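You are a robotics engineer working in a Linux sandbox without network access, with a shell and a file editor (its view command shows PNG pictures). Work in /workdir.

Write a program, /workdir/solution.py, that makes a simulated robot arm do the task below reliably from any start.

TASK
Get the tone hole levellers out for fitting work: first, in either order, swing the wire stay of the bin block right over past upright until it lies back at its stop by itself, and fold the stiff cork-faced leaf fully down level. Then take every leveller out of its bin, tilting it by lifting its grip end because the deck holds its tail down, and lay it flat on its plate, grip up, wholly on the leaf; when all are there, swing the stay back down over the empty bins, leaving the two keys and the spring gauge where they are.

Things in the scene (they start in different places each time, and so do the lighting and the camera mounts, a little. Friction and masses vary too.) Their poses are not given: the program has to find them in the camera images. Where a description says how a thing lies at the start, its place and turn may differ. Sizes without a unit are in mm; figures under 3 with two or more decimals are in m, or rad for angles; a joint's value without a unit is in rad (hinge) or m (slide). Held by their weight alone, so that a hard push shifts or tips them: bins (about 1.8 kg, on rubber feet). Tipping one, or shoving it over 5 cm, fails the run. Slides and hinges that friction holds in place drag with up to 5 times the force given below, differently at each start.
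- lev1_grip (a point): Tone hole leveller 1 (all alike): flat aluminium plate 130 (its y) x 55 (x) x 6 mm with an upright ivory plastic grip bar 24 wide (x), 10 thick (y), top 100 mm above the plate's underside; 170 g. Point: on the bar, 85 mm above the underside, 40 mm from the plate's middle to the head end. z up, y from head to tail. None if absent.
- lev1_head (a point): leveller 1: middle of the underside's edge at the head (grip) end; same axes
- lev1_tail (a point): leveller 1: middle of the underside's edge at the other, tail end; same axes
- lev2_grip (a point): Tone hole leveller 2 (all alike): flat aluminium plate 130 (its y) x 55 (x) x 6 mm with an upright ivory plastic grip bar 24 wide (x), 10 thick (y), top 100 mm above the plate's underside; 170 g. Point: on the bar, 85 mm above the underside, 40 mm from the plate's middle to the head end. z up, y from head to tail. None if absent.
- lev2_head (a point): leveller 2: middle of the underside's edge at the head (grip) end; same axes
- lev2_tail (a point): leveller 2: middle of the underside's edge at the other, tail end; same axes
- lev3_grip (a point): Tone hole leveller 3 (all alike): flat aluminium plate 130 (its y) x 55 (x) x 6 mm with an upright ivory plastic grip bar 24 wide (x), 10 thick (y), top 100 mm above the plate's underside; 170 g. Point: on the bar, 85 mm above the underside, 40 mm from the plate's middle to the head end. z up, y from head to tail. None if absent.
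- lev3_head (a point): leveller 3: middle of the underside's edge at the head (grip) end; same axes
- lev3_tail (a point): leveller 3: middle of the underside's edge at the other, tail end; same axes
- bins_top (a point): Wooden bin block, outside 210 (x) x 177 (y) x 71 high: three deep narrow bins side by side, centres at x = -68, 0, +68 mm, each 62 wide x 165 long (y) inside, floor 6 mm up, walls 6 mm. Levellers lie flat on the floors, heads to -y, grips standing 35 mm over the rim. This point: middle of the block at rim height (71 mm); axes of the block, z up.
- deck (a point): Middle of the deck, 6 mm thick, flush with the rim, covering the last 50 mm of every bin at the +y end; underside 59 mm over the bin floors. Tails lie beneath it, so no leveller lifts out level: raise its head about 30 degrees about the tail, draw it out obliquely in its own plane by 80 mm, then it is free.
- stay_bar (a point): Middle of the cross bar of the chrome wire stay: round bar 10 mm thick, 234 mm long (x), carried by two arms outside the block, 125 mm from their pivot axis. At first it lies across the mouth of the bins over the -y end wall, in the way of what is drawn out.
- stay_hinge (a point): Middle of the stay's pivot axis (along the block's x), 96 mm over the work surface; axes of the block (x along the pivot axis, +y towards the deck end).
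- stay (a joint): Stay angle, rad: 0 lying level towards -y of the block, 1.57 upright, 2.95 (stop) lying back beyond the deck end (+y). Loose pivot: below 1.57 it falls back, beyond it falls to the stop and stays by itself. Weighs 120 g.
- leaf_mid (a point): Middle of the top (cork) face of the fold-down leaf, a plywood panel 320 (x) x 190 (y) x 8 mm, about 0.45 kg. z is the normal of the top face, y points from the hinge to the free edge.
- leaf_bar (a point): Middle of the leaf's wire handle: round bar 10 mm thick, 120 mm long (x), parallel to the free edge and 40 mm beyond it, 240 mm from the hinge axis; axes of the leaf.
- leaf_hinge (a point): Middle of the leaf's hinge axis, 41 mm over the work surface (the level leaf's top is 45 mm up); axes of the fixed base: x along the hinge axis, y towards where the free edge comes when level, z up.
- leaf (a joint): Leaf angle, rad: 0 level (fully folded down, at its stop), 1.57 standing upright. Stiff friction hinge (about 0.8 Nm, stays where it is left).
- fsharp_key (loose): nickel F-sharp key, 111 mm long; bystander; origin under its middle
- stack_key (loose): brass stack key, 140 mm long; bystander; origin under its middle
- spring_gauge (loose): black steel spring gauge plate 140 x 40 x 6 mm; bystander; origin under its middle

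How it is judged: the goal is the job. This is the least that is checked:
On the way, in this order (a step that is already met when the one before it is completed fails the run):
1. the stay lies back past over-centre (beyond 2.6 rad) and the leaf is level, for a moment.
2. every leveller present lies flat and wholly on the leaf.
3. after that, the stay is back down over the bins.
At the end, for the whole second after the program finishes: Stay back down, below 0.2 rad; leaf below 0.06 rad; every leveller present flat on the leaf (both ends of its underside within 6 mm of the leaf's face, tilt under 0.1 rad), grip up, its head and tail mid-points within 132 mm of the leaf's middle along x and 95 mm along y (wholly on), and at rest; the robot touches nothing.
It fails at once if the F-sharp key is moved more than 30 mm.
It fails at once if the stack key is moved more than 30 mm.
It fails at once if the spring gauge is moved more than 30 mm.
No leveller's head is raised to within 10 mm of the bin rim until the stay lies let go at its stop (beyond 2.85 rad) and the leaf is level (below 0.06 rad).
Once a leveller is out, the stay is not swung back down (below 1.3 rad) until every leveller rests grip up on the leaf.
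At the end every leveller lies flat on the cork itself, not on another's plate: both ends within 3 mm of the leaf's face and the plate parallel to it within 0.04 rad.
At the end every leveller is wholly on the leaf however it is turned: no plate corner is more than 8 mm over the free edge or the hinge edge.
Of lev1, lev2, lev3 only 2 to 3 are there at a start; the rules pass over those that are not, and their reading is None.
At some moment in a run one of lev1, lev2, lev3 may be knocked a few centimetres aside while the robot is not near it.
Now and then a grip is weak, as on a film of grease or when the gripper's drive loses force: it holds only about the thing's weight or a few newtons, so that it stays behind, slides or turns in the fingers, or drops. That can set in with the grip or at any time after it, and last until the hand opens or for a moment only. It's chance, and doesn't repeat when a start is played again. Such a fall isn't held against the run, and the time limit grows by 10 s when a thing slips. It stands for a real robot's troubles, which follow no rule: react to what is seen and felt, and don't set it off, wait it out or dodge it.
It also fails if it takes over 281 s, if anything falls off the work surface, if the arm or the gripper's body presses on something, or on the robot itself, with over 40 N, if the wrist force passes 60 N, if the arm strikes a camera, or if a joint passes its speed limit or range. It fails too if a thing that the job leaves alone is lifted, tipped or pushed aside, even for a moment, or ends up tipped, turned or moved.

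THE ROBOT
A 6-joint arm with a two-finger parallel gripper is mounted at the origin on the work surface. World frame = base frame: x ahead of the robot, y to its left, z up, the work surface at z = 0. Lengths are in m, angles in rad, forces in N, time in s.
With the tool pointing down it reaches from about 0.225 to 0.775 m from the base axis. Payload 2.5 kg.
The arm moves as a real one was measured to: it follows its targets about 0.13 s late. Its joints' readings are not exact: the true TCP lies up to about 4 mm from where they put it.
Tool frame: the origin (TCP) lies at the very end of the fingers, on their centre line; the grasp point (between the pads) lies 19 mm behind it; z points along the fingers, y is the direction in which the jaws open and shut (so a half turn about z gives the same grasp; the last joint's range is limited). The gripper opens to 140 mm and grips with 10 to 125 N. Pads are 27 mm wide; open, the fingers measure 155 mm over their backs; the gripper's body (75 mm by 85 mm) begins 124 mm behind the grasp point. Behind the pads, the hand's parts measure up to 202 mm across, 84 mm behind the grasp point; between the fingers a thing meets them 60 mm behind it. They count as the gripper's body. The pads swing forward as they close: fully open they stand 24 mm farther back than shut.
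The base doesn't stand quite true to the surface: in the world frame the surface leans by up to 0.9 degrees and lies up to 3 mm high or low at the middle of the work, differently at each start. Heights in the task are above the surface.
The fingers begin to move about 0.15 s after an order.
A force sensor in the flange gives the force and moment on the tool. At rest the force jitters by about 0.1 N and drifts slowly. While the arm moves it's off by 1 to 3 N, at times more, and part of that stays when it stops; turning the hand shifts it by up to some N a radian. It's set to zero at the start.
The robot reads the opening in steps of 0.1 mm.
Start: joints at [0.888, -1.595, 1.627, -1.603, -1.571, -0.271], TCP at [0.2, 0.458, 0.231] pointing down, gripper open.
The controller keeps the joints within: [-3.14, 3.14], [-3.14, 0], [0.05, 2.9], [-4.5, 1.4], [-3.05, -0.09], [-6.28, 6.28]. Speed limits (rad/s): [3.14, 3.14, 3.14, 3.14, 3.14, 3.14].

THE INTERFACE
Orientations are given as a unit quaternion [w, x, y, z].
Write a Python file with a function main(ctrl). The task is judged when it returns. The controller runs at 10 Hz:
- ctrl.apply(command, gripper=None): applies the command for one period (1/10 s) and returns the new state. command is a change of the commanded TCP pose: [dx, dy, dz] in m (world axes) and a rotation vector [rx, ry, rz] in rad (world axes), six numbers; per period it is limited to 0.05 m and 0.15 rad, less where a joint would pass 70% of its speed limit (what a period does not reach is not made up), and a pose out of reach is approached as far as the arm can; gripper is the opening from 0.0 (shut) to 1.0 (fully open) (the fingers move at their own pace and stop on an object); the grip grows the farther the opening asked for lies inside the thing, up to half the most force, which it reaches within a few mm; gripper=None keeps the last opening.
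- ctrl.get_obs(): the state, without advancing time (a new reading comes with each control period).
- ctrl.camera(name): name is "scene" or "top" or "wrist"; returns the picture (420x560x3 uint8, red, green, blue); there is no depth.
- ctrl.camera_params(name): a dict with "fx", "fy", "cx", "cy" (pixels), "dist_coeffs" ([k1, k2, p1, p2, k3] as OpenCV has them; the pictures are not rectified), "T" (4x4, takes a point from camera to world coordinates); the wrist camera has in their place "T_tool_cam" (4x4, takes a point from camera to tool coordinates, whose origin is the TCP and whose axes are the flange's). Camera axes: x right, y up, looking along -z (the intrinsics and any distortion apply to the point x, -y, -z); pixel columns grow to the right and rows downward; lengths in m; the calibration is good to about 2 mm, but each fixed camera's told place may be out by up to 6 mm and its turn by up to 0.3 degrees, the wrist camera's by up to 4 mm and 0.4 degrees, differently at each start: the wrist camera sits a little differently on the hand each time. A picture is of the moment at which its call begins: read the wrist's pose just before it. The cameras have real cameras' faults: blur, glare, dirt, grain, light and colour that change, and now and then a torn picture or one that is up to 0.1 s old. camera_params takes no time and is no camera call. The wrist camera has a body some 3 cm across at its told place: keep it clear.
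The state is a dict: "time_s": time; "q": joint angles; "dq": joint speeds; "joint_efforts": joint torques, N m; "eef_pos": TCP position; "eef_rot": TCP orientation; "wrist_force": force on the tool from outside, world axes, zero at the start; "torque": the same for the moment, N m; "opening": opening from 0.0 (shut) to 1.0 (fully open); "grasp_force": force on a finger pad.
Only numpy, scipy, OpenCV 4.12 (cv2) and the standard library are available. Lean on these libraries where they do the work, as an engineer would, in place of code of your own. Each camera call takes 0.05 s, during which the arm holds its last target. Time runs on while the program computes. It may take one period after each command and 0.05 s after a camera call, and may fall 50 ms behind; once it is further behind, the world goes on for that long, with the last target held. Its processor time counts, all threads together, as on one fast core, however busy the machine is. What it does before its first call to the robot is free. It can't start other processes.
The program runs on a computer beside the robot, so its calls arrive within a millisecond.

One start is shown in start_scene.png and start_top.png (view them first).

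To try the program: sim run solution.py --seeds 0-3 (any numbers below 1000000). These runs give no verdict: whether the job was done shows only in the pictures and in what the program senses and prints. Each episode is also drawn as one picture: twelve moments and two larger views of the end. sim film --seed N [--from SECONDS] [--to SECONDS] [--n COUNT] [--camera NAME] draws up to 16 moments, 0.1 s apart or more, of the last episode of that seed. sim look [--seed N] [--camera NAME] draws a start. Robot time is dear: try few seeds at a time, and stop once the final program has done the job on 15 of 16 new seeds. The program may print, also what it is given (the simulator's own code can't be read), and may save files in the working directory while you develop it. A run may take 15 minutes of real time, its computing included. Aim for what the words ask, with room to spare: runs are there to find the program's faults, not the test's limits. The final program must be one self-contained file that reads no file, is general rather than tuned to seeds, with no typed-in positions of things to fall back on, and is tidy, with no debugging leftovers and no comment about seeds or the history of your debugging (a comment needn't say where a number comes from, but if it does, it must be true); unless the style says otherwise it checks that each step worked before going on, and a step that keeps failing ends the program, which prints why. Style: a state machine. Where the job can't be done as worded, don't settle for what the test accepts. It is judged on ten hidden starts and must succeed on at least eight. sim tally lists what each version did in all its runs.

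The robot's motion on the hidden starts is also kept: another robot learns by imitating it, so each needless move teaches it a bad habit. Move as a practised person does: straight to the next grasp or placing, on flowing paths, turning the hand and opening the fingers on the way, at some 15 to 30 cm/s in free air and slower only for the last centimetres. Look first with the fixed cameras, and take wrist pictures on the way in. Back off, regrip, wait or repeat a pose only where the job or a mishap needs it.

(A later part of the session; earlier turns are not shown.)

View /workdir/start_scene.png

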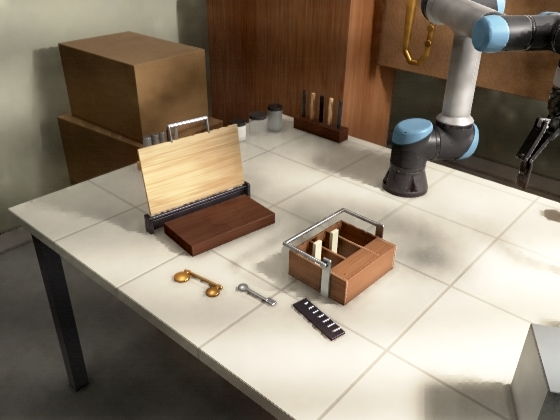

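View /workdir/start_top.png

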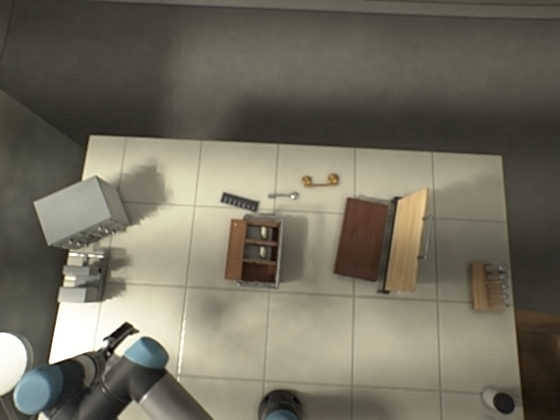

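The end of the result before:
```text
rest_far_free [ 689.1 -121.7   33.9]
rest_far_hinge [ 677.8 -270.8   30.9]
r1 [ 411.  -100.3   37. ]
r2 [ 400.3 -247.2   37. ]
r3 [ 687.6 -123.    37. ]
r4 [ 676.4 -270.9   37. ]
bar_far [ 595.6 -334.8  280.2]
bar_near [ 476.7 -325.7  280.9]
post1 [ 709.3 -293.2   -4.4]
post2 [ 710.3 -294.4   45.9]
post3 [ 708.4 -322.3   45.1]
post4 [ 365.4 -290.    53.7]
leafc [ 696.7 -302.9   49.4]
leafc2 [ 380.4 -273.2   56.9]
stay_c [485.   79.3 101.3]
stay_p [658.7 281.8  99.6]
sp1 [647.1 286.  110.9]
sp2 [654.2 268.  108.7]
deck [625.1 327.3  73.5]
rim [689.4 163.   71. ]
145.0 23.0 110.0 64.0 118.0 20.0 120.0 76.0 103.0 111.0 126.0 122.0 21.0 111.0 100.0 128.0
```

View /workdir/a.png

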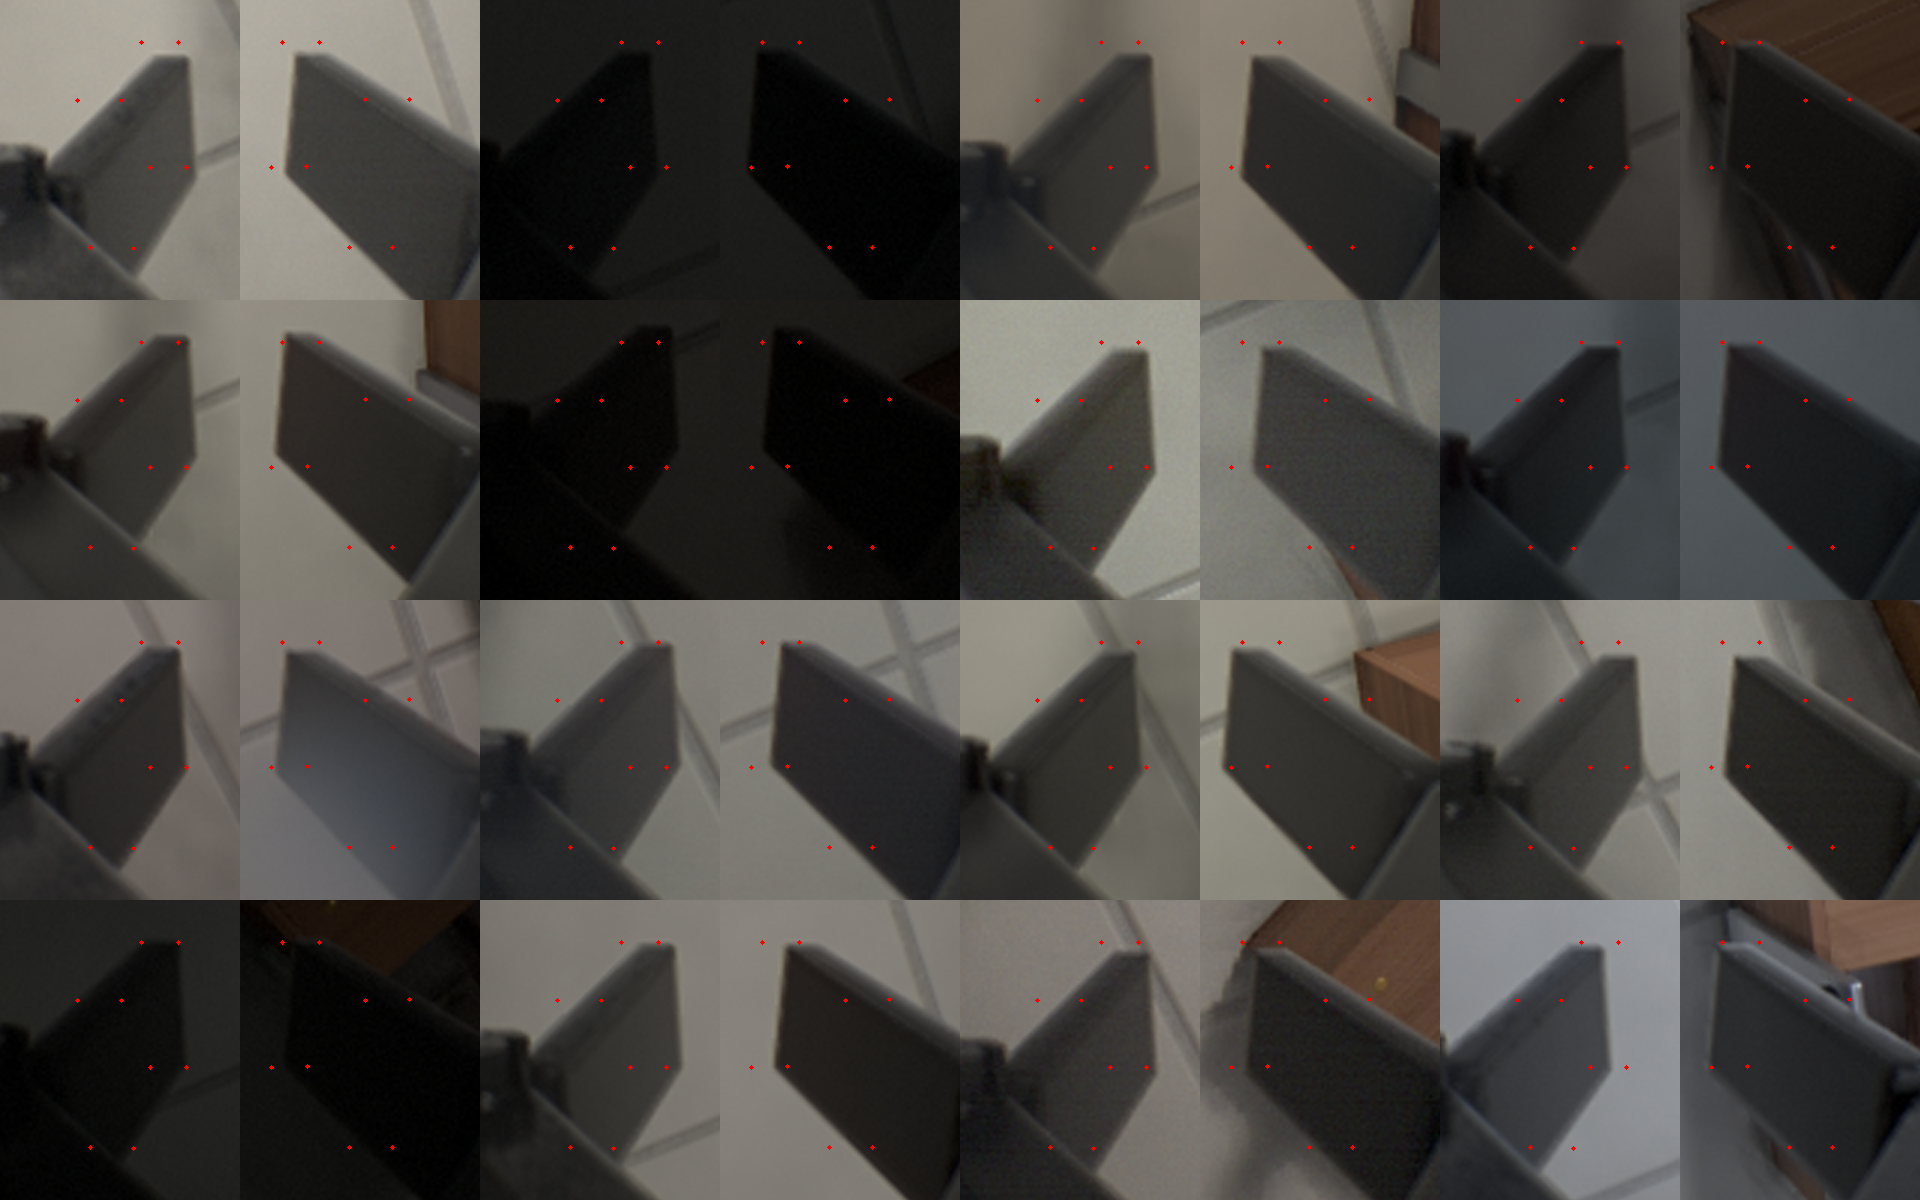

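```bash
cd /workdir; cat > p1.py <<'E'
"""Lay the tone hole levellers out on the fold-down leaf.

Box models of the things are fitted to the camera pictures (Scene), the arm follows smooth
paths under the eye of the force sensor (Arm), and a state machine does the job (Job).
Shapes are written in mm; everything else is in m, rad, N and s.
"""
import itertools

import cv2
import numpy as np
from scipy import ndimage
from scipy.interpolate import BSpline
from scipy.spatial.transform import Rotation, Slerp

cv2.setNumThreads(1)
MM = 1e-3


# ------------------------------------------------------------------ poses

def pose(position=(0, 0, 0), rotvec=(0, 0, 0)):
    T = np.eye(4)
    T[:3, :3] = cv2.Rodrigues(np.array(rotvec, float))[0]
    T[:3, 3] = position
    return T


def shifted(T, offset):
    return pose(offset) @ T


def transform(T, points):
    """Points (N, 3) under one pose or a stack of poses."""
    return points @ np.swapaxes(T[..., :3, :3], -1, -2) + T[..., None, :3, 3]


def relative(A, B):
    return np.linalg.inv(A) @ B


def turn_between(A, B):
    return Rotation.from_matrix(B[:3, :3] @ A[:3, :3].T).as_rotvec()


def unit(v):
    return v / (np.linalg.norm(v, axis=-1, keepdims=True) + 1e-12)


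def grid(*axes):
    return np.stack(np.meshgrid(*axes, indexing="ij"), -1).reshape(-1, len(axes)).astype(float)


# ------------------------------------------------------------------ shapes

class Shape:
    """A rigid part: boxes (x0, x1, y0, y1, z0, z1) and round rods, sampled along its edges."""

    def __init__(self, boxes=(), rods=(), radius=5, step=10):
        samples = []
        for box in boxes:
            span = np.reshape(box, (3, 2)).astype(float)
            for axis, (i, j) in enumerate(((1, 2), (0, 2), (0, 1))):
                for a, b in itertools.product(span[i], span[j]):
                    ends = span.T.copy()
                    ends[:, i], ends[:, j] = a, b
                    samples += [s for s in self._along(*ends, step, 0) if self._is_ridge(s, boxes)]
        solids = [np.reshape(box, (3, 2)) for box in boxes]
        for a, b in np.array(rods, float):
            samples += self._along(a, b, step, radius)
            solids.append(np.c_[np.minimum(a, b) - 0.7 * radius, np.maximum(a, b) + 0.7 * radius])
        samples = np.array(samples)
        self.points, self.tangents, self.radii = samples[:, :3] * MM, samples[:, 3:6], samples[:, 6] * MM
        self.solids = np.array(solids) * MM

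    @staticmethod
    def _along(a, b, step, radius):
        count = int(np.linalg.norm(b - a) / step + 0.1)
        return [np.r_[a + (b - a) * (k + 0.5) / count, unit(b - a), radius] for k in range(count)]

    @staticmethod
    def _is_ridge(sample, boxes):
        probes = sample[:3] + 0.2 * grid(*[(-1, 1)] * 3)
        spans = np.reshape(boxes, (-1, 1, 3, 2))
        return ((probes > spans[..., 0]) & (probes < spans[..., 1])).all(-1).any(0).sum() == 2

    def outline(self, eye):
        """Edge samples and their tangents; a rod gives its two flanks as seen from eye."""
        flank = unit(np.cross(self.tangents, self.points - eye)) * self.radii[:, None]
        rod = self.radii > 0
        return (np.vstack([self.points + flank, (self.points - flank)[rod]]),
                np.vstack([self.tangents, self.tangents[rod]]))

    def hides(self, eye, points, margin=-0.2 * MM):
        """Which points (in the part's frame) the part hides from eye."""
        inverse = (1 / (points - eye + 1e-12)).T
        hidden = np.zeros(len(points), bool)
        for solid in self.solids:
            a = (solid[:, 0] - margin - eye)[:, None] * inverse
            b = (solid[:, 1] + margin - eye)[:, None] * inverse
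            enter, leave = np.minimum(a, b).max(0), np.maximum(a, b).min(0)
            hidden |= (enter < leave) & (enter < 1) & (leave > 0)
        return hidden


BIN_X = np.array([-68, 0, 68]) * MM
BIN_FLOOR, BIN_END, RIM = 6 * MM, 82.5 * MM, 71 * MM
STAY_PIVOT, STAY_RADIUS, STAY_STOP = np.array([0, 33, 96]) * MM, 125 * MM, 2.95
LEAF_PIVOT, LEAF_RADIUS = np.array([0, 0, 41]) * MM, 240 * MM
LEAF_MIDDLE = np.array([0, 105, 4]) * MM
GRIP_POINT, TAIL = np.array([0, -40, 85]) * MM, np.array([0, 65, 0]) * MM
GRASP_DEPTH = 19 * MM

SHAPES = {
    "block": Shape([(-105, 105, -88.5, 88.5, 0, 6), (-105, 105, 32.5, 88.5, 65, 71),
                    (-105, 105, -88.5, -82.5, 6, 71), (-105, 105, 82.5, 88.5, 6, 65)]
                   + [(x - 3, x + 3, -82.5, 32.5, 6, 71) for x in (-102, -34, 34, 102)]
                   + [(x - 3, x + 3, 32.5, 82.5, 6, 65) for x in (-102, 102)]),
    "posts": Shape([(x - 3, x + 3, 23, 43, 0, 104) for x in (-113, 113)]),
    "stay": Shape(rods=[((-117, -125, 0), (117, -125, 0))]
                  + [((x, -125, 0), (x, 0, 0)) for x in (-117, 117)]),
    "rest": Shape([(-140, 140, 33, 183, 0, 35)]),
    "rail": Shape([(x - 6, x + 6, -14, 14, 0, 49) for x in (-169, 169)]),
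    "leaf": Shape([(-160, 160, 10, 200, -4, 4)], step=14),
    "handle": Shape(rods=[((-60, 240, 0), (60, 240, 0))]
                    + [((x, 205, 0), (x, 240, 0)) for x in (-60, 60)], step=7),
    "pads": Shape([(-13, 13, y, y + 7.5, -55, -24) for y in (-77.5, 70)], step=3.5),
}
LEVELLER = Shape([(-27.5, 27.5, -65, 65, 0, 6), (-12, 12, -45, -35, 6, 100)], step=5)
BLOCK_PARTS = ("block", "posts", "stay")
LEAF_PARTS = ("rest", "rail", "leaf", "handle")


# ------------------------------------------------------------------ pictures

class View:
    """One picture, with the camera's told pose and, on the wrist, the hand's motion."""

    def __init__(self, name, image, params, tool=None, twist=np.zeros(6), opening=1.0):
        self.name, self.tool, self.twist = name, tool, twist
        self.K = np.array([[params["fx"], 0, params["cx"]], [0, params["fy"], params["cy"]], [0, 0, 1]])
        self.distortion = np.array(params["dist_coeffs"], float)
        self.told = np.array(params["T"]) if tool is None else tool @ params["T_tool_cam"]
        self.clear = np.zeros(image.shape[:2], np.float32)
        self.clear[4:-4, 4:-4] = 1
        if tool is not None:
            self._mask_hand(np.linalg.inv(params["T_tool_cam"]), opening)
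        smooth = cv2.GaussianBlur(image.astype(np.float32), (0, 0), 0.8)
        self.rgb = smooth / self._surface_colour(smooth)
        tone = np.log(self.rgb + np.float32(0.1))
        self.gradient = [cv2.Sobel(tone, -1, *order, scale=1 / 8) for order in ((1, 0), (0, 1))]

    def _mask_hand(self, from_tool, opening):
        half = 70 * opening
        side = np.array([(17, half + 11, 0), (24, half + 20, -62), (20, half + 48, -66), (20, half + 75, -135)])
        corners = transform(from_tool, np.vstack([side[::-1] * (1, -1, 1), side]) * MM)
        pixels = (corners[:, :2] / corners[:, 2:] * (-1, 1)) @ self.K[:2, :2] + self.K[:2, 2]
        pixels = np.vstack([pixels, pixels[[-1, 0]] + (0, 500)])
        cv2.fillPoly(self.clear, [pixels.astype(np.int32)], 0)

    @staticmethod
    def _surface_colour(image):
        """The pale work surface serves as white."""
        pixels = image[::8, ::8].reshape(-1, 3) + 1
        pale = pixels[pixels.min(1) >= np.percentile(pixels.min(1), 70)]
        return np.median(pale, axis=0)

    def pixels(self, points):
        """Pixels of points in camera coordinates; those far out of view stay out of view."""
        depth = np.maximum(-points[..., 2:], 0.01)
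        x, y = np.moveaxis(points[..., :2] / depth * (1, -1), -1, 0)
        k1, k2, p1, p2, k3 = self.distortion
        r2 = np.minimum(x * x + y * y, 1.3)
        radial = 1 + r2 * (k1 + r2 * (k2 + r2 * k3)) + 2 * (p1 * y + p2 * x)
        return np.stack([x * radial + p2 * r2, y * radial + p1 * r2], -1) @ self.K[:2, :2] + self.K[:2, 2]

    @staticmethod
    def sample(layer, pixels):
        """Values of an image layer at a (rows, columns, 2) array of pixels."""
        return cv2.remap(layer, pixels.astype(np.float32), None, cv2.INTER_LINEAR)

    def contrast(self, pixels, normals):
        """Edge strength across the given normals."""
        gx, gy = (self.sample(g, pixels) for g in self.gradient)
        nx, ny = normals[..., :1].astype(np.float32), normals[..., 1:].astype(np.float32)
        across, along = gx * nx + gy * ny, gx * ny - gy * nx
        power = np.einsum("...i,...i", across, across) - np.einsum("...i,...i", along, along)
        return np.sqrt(np.maximum(power, 0))

    def edge_support(self, pixels, normals):
        strength = self.contrast(pixels, normals)
        return strength / (strength + 0.1)

    def edge_pixels(self, T, points, tangents):
        """Pixels and image normals of edge samples whose frame is T in the camera's."""
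        pixels = self.pixels(transform(T, points))
        along = unit(self.pixels(transform(T, points + MM * tangents)) - pixels)
        return pixels, along[..., ::-1] * (1, -1)

    def redness(self):
        red, green = self.rgb[..., 0], self.rgb[..., 1]
        return (red - green) / (red + green + np.float32(0.1))


# ------------------------------------------------------------------ the fixtures

SURFACE, BLOCK, BASE, LEAF, STAY = slice(0, 3), slice(3, 6), slice(6, 9), 9, 10
MOUNT = {"scene": slice(11, 17), "top": slice(17, 23), "wrist": slice(23, 29)}
JITTER, AGE = slice(29, 32), 32
STATE_SIZE = 33


class Scene:
    """Kalman estimate of the surface, the fixtures, their two joints and the cameras' errors."""

    def __init__(self):
        self.x = np.zeros(STATE_SIZE)
        self.P = np.eye(STATE_SIZE)
        self.reset(SURFACE, 0, (2 * MM, 0.008, 0.008))
        for name, place in (("scene", 3.5 * MM), ("top", 3.5 * MM), ("wrist", 2 * MM)):
            self.reset(MOUNT[name], 0, [place] * 3 + [0.0035] * 3)

    def reset(self, index, value, sigma):
        index = np.atleast_1d(np.arange(STATE_SIZE)[index])
        self.x[index] = value
        self.P[index, :] = self.P[:, index] = 0
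        self.P[index, index] = np.square(sigma)

    def loosen(self, index, sigma):
        index = np.arange(STATE_SIZE)[index]
        self.P[index, index] += np.square(sigma)

    def frames(self, x=None):
        x = self.x if x is None else x
        height, roll, pitch = x[SURFACE]
        surface = pose((0, 0, height + 0.5 * pitch), (roll, pitch, 0))
        block, base = (surface @ pose((*v[:2], 0), (0, 0, v[2])) for v in (x[BLOCK], x[BASE]))
        leaf = base @ pose(LEAF_PIVOT, (x[LEAF], 0, 0))
        return {"surface": surface, "block": block, "posts": block, "rest": base, "rail": base,
                "stay": block @ pose(STAY_PIVOT, (-x[STAY], 0, 0)), "leaf": leaf, "handle": leaf}

    def camera(self, view, x=None):
        x = self.x if x is None else x
        error = x[MOUNT[view.name]]
        T = view.told @ pose(error[:3], error[3:])
        if view.tool is not None:
            back, tcp = -x[AGE] * view.twist, view.tool[:3, 3]
            T = pose(tcp + back[:3], back[3:]) @ shifted(T, -tcp)
        return shifted(T, x[JITTER])

    def _seen_frames(self, view, parts, x=None):
        frames = dict(self.frames(x), pads=view.tool)
        return relative(self.camera(view, x), np.array([frames[part] for part in parts]))

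    def hidden(self, view, points, parts=BLOCK_PARTS + LEAF_PARTS):
        """Which world points the fixtures hide in a view."""
        frames = self.frames()
        rays = np.vstack([self.camera(view)[:3, 3], points])
        hidden = np.zeros(len(points), bool)
        for part in parts:
            local = transform(np.linalg.inv(frames[part]), rays)
            hidden |= SHAPES[part].hides(local[0], local[1:])
        return hidden

    def _edges(self, view, parts):
        """For each part, the edge samples in plain sight."""
        edges = []
        for part, T in zip(parts, self._seen_frames(view, parts)):
            eye = np.linalg.inv(T)[:3, 3]
            points, tangents = SHAPES[part].outline(eye)
            if part == "pads":
                seen = ~SHAPES[part].hides(eye, points)
            else:
                seen = view.sample(view.clear, view.pixels(transform(T, points))[None])[0] > 0.9
                group = BLOCK_PARTS if part in BLOCK_PARTS else LEAF_PARTS
                seen &= ~self.hidden(view, transform(self.camera(view) @ T, points), group)
            edges.append((points[seen], tangents[seen]))
        return edges

    def _project(self, view, parts, edges, x=None):
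        found = [view.edge_pixels(T, *edge) for T, edge in zip(self._seen_frames(view, parts, x), edges)]
        return (np.vstack(column) for column in zip(*found))

    def match(self, view, parts, reach):
        """Edge support of each visible sample, at the best image shift within reach pixels."""
        pixels, normals = self._project(view, parts, self._edges(view, parts))
        return self._best_shift(view, pixels, normals, reach)[1] if len(pixels) else np.zeros(0)

    @staticmethod
    def _best_shift(view, pixels, normals, reach):
        depth = int(reach * 1.42) + 1
        steps = np.arange(-depth, depth + 1)
        profiles = view.edge_support(pixels[:, None] + steps[:, None] * normals[:, None], normals[:, None])
        shifts = grid(*[np.arange(-reach, reach + 1)] * 2)
        support = np.take_along_axis(profiles, np.rint(normals @ shifts.T).astype(int) + depth, 1)
        best = np.argmax(support.mean(0) * (1 - 0.1 * (shifts ** 2).sum(1) / (reach + 1) ** 2))
        return shifts[best], support[:, best]

    def _jacobian(self, view, parts, edges):
        """Pixel motion of the edge samples per unit of each state variable: (samples, 2, state)."""
        nudges = np.vstack([np.zeros(STATE_SIZE), 1e-5 * np.eye(STATE_SIZE)])
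        frames = np.array([self._seen_frames(view, parts, self.x + nudge) for nudge in nudges])
        pixels = view.pixels(np.hstack([transform(frames[:, k], edge[0]) for k, edge in enumerate(edges)]))
        return np.moveaxis(pixels[1:] - pixels[0], 0, -1) / 1e-5

    def update(self, view, parts):
        """Fit parts to one picture. A fit that too few edges agree with is thrown away."""
        self.reset(JITTER, 0, 0.1 * MM if "pads" in parts else 0.8 * MM)
        self.reset(AGE, 0, 0.03)
        edges = self._edges(view, parts)
        pixels, normals = self._project(view, parts, edges)
        if len(pixels) < 20:
            return False
        flow = self._jacobian(view, parts, edges)
        J = np.einsum("ni,nik->nk", normals, flow)
        spread = np.sqrt(np.mean(np.einsum("nik,nik->n", flow @ self.P, flow)))
        shift, _ = self._best_shift(view, pixels, normals, int(np.clip(2.5 * spread, 2, 20)))
        prior, x, offset = np.linalg.inv(self.P), self.x, normals @ shift
        noise = 0.5 * max(1.0, len(pixels) / 25) ** 0.5
        for window in (4.0, 3.0, 2.0, 1.5, 1.2):
            steps = np.linspace(-2 * window, 2 * window, 25)
            probes = pixels[:, None] + (offset[:, None] + steps)[..., None] * normals[:, None]
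            profiles = view.contrast(probes, normals[:, None])
            peaks = profiles * (profiles >= ndimage.maximum_filter1d(profiles, 3))
            peaks[:, [0, -1]] = 0
            best = np.argmax(peaks * np.exp(-0.5 * (steps / window) ** 2), 1)
            strength = peaks[np.arange(len(best)), best]
            misfit = steps[best]
            wanted = offset + misfit + J @ (x - self.x)
            for _ in range(3):
                weight = (strength / (strength + 0.06)) ** 2 / (1 + (2 * misfit / window) ** 2) / noise ** 2
                information = prior + (J.T * weight) @ J
                change = np.linalg.solve(information, J.T @ (weight * wanted))
                misfit = wanted - J @ change
            x, offset = self.x + change, np.zeros(len(best))
            pixels, normals = self._project(view, parts, edges, x)
        self.quality = np.mean((np.abs(misfit) < 1.2) & (strength > 0.03)), change @ prior @ change  # DEV
        if np.mean((np.abs(misfit) < 1.2) & (strength > 0.03)) < 0.35 or change @ prior @ change > 50:
            return False
        self.x, self.P = x, np.linalg.inv(information)
        return True

    def evidence(self, views, parts, reach):
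        return sum(np.sum(self.match(view, parts, reach) - 0.25) for view in views)

    def scan(self, views, parts, index, values, reach):
        """Set state variables to whichever of the values the pictures support most."""
        scores = []
        for value in values:
            self.x[index] = value
            scores.append(self.evidence(views, parts, reach))
        self.x[index] = values[int(np.argmax(scores))]
        return max(scores)

    def _wooden_rectangles(self, views, size, height):
        """Likely (x, y, yaw) of a wooden box, from where all views show wood at its height."""
        cell, count = 0.008, 200
        axis = (np.arange(count) - (count - 1) / 2) * cell
        points = grid(axis + 0.4, axis, [height])
        wood = np.min([view.sample(np.clip((view.redness() - 0.03) / 0.07, 0, 1),
                                   view.pixels(transform(np.linalg.inv(view.told), points)).reshape(count, count, 2))
                       for view in views], axis=0)
        inner = np.rint(np.array(size) / cell / 2 - 0.5).astype(int) * 2 + 1
        yaws = np.radians(np.arange(-90, 90, 5))
        scores = []
        for yaw in yaws:
            turn = cv2.getRotationMatrix2D(((count - 1) / 2,) * 2, -np.degrees(yaw), 1)
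            turned = cv2.warpAffine(wood, turn, (count, count))
            inside, whole = (cv2.boxFilter(turned, -1, tuple(k[::-1]), normalize=False) for k in (inner, inner + 6))
            scores.append(cv2.warpAffine((1.5 * inside - 0.5 * whole) / inner.prod(), turn, (count, count),
                                         flags=cv2.INTER_LINEAR | cv2.WARP_INVERSE_MAP))
        best, yaw = np.max(scores, 0), yaws[np.argmax(scores, 0)].ravel()
        peaks = np.flatnonzero((best == ndimage.maximum_filter(best, 15)) & (best > 0.35))
        peaks = [k for k in peaks[np.argsort(-best.ravel()[peaks])] if np.hypot(*points[k, :2]) < 0.85]
        return [np.r_[points[k, :2], yaw[k]] for k in peaks[:2]]

    def locate(self, views):
        """Find both fixtures with no knowledge of where they stand."""
        turns = [flip + turn for flip in (0, np.pi) for turn in (-0.1, 0, 0.1)]
        blocks = [guess + (0, 0, turn) for guess in self._wooden_rectangles(views, (0.21, 0.177), 0.06)
                  for turn in turns]
        if not blocks:
            return False
        self.scan(views, BLOCK_PARTS, BLOCK, blocks, 6)
        self.scan(views, BLOCK_PARTS, BLOCK, self.x[BLOCK] + grid([0], [0], np.linspace(-0.15, 0.15, 7)), 6)
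        middle = SHAPES["rest"].solids[0, 1].mean()
        bases = [np.array([x + middle * np.sin(yaw + turn), y - middle * np.cos(yaw + turn), yaw + turn])
                 for x, y, yaw in self._wooden_rectangles(views, (0.28, 0.15), 0.03) for turn in turns
                 if np.hypot(*(self.x[BLOCK][:2] - (x, y))) > 0.14]
        if not bases:
            return False
        self.x[LEAF] = np.pi / 2
        self.scan(views, LEAF_PARTS, BASE, bases, 6)
        found = True
        for parts, index in ((BLOCK_PARTS, BLOCK), (("rest", "rail"), BASE)):
            self.reset(index, self.x[index], (0.015, 0.015, 0.05))
            self.scan(views, ("leaf", "handle"), LEAF, np.arange(0.8, 2.2, 0.1), 5) if index == BASE else None
            found &= any([self.update(view, parts) for view in views])
        self.scan(views, ("leaf", "handle"), LEAF, self.x[LEAF] + np.arange(-0.21, 0.22, 0.03), 1)
        self.reset(LEAF, self.x[LEAF], 0.03)
        self.loosen(BASE, (3 * MM, 3 * MM, 0.01))
        return any([self.update(view, LEAF_PARTS) for view in views]) and found
E
cat > dv.py <<'E'
import os; os.environ['OPENBLAS_NUM_THREADS']='1'
import pickle,time,sys
from p1 import *
np.set_printoptions(precision=3,suppress=True,linewidth=200)
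def draw(sc,v,parts,z=3,crop=True,size=None,extra=None):
    im=np.clip(v.rgb[...,::-1]**.8*200,0,255).astype(np.uint8)
    im=cv2.resize(im,None,fx=z,fy=z,interpolation=cv2.INTER_CUBIC)
    px,_=sc._project(v,parts,sc._edges(v,parts))
    for u in px: cv2.circle(im,tuple(int(round((a+.5)*z-.5)) for a in u),1,(0,255,0),-1)
    if extra is not None:
        for u in extra: cv2.circle(im,tuple(int(round((a+.5)*z-.5)) for a in u),1,(255,0,255),-1)
    if v.tool is not None:
        c,_=cv2.findContours(v.clear.astype(np.uint8),0,2); cv2.drawContours(im,[(k*z).astype(int) for k in c],-1,(255,0,0))
    elif crop:
        a=np.maximum((px.min(0)-10)*z,0).astype(int); b=((px.max(0)+10)*z).astype(int); im=im[a[1]:b[1],a[0]:b[0]]
    return cv2.resize(im,size,interpolation=cv2.INTER_AREA) if size else im
def mont(I,c,f):
    while len(I)%c: I=I+[I[0]*0]
    cv2.imwrite(f,np.vstack([np.hstack(I[r:r+c]) for r in range(0,len(I),c)]))
def toolT(o): return pose(o['eef_pos'],Rotation.from_quat(o['eef_rot'],scalar_first=True).as_rotvec())
E
cat > t1.py <<'E'
from dv import *
A=[];B=[]
for s in range(16):
    D=pickle.load(open('d/s%d.pkl'%s,'rb')); t=time.time()
    V=[View(n,D[n][0],D[n+'_p']) for n in('scene','top')]
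    sc=Scene(); ok=sc.locate(V); t=time.time()-t;q=sc.quality
    w=View('wrist',D['wrist'][0],D['wrist_p'],toolT(D['obs'])); k=sc.update(w,('pads',))
    F=sc.frames(); bar=relative(F['block'],F['rest'])@[[-.06,0,.06],[.24]*3,[0]*3,[1]*3]
    print(s,ok,'%.2f'%t,sc.x[:10],np.array(q),k,np.array(sc.quality),sc.x[23:26]*1000,'reach %.3f'%np.hypot(*(F['leaf']@[0,.24,0,1])[:2]),'gap',-bar[1]-.0885)
    A.append(draw(sc,V[0],BLOCK_PARTS+LEAF_PARTS,size=(500,340)));B.append(draw(sc,V[1],BLOCK_PARTS+LEAF_PARTS,size=(500,300)))
mont(A,4,'a.png');mont(B,4,'b.png')
E
python3 t1.py
```

View /workdir/a.png

```text
0 True 0.29 [-0.     0.011 -0.001  0.567  0.178 -0.373  0.619 -0.356 -0.153  1.492] [0.8   2.229] True [0.412 3.323] [-2.11   1.955 -1.4  ] reach 0.709 gap [0.168 0.155 0.142]
1 True 0.27 [-0.002  0.003  0.005  0.558  0.207  0.368  0.532 -0.291 -0.084  1.733] [0.815 0.582] True [0.608 1.72 ] [ 0.688  1.607 -1.086] reach 0.625 gap [0.125 0.151 0.178]
2 True 0.25 [-0.002  0.011 -0.003  0.491  0.225 -0.361  0.453 -0.411  0.01   1.592] [0.72  0.334] True [0.49  2.723] [-1.939  2.354  0.069] reach 0.616 gap [0.318 0.296 0.274]
3 True 0.25 [-0.002  0.001 -0.01   0.432  0.26   0.028  0.617 -0.223  0.193  1.256] [0.802 1.699] True [0.539 3.823] [-1.558  0.263 -3.419] reach 0.619 gap [0.173 0.163 0.153]
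4 True 0.25 [-0.001  0.003  0.002  0.48   0.223 -0.252  0.474 -0.349  0.181  1.135] [0.571 1.178] True [0.48  1.818] [-1.491 -1.342  1.183] reach 0.520 gap [0.275 0.249 0.224]
5 True 0.25 [-0.001  0.009 -0.001  0.485  0.206  0.126  0.546 -0.312 -0.083  1.085] [0.795 1.256] True [0.598 3.534] [-2.118 -2.76  -0.496] reach 0.590 gap [0.187 0.199 0.211]
6 True 0.25 [-0.001  0.001  0.002  0.453  0.161  0.178  0.44  -0.205 -0.146  1.389] [0.83  1.847] True [0.539 5.43 ] [-2.32   0.955 -3.699] reach 0.475 gap [0.023 0.042 0.061]
7 True 0.25 [-0.002  0.009 -0.004  0.546  0.259  0.176  0.501 -0.238 -0.133  1.069] [0.832 2.618] True [0.49  2.045] [-0.604  0.35  -2.168] reach 0.530 gap [0.147 0.165 0.183]
8 True 0.25 [-0.001 -0.004 -0.     0.532  0.323  0.065  0.525 -0.335 -0.14   1.24 ] [0.739 6.394] True [0.52 1.23] [-0.137  1.207 -1.313] reach 0.594 gap [0.32  0.332 0.344]
9 True 0.25 [-0.002  0.002  0.001  0.624  0.12   0.285  0.62  -0.313  0.121  1.726] [0.806 1.503] True [0.559 3.496] [-2.925  0.056 -1.917] reach 0.717 gap [0.08  0.089 0.099]
10 True 0.25 [-0.002  0.007  0.003  0.474  0.205 -0.159  0.57  -0.293  0.141  1.721] [0.777 1.791] True [0.422 1.682] [0.979 1.517 0.894] reach 0.664 gap [0.176 0.159 0.141]
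Traceback (most recent call last):
  File "/workdir/t1.py", line 6, in <module>
    sc=Scene(); ok=sc.locate(V); t=time.time()-t;q=sc.quality
                                                   ^^^^^^^^^^
AttributeError: 'Scene' object has no attribute 'quality'
```

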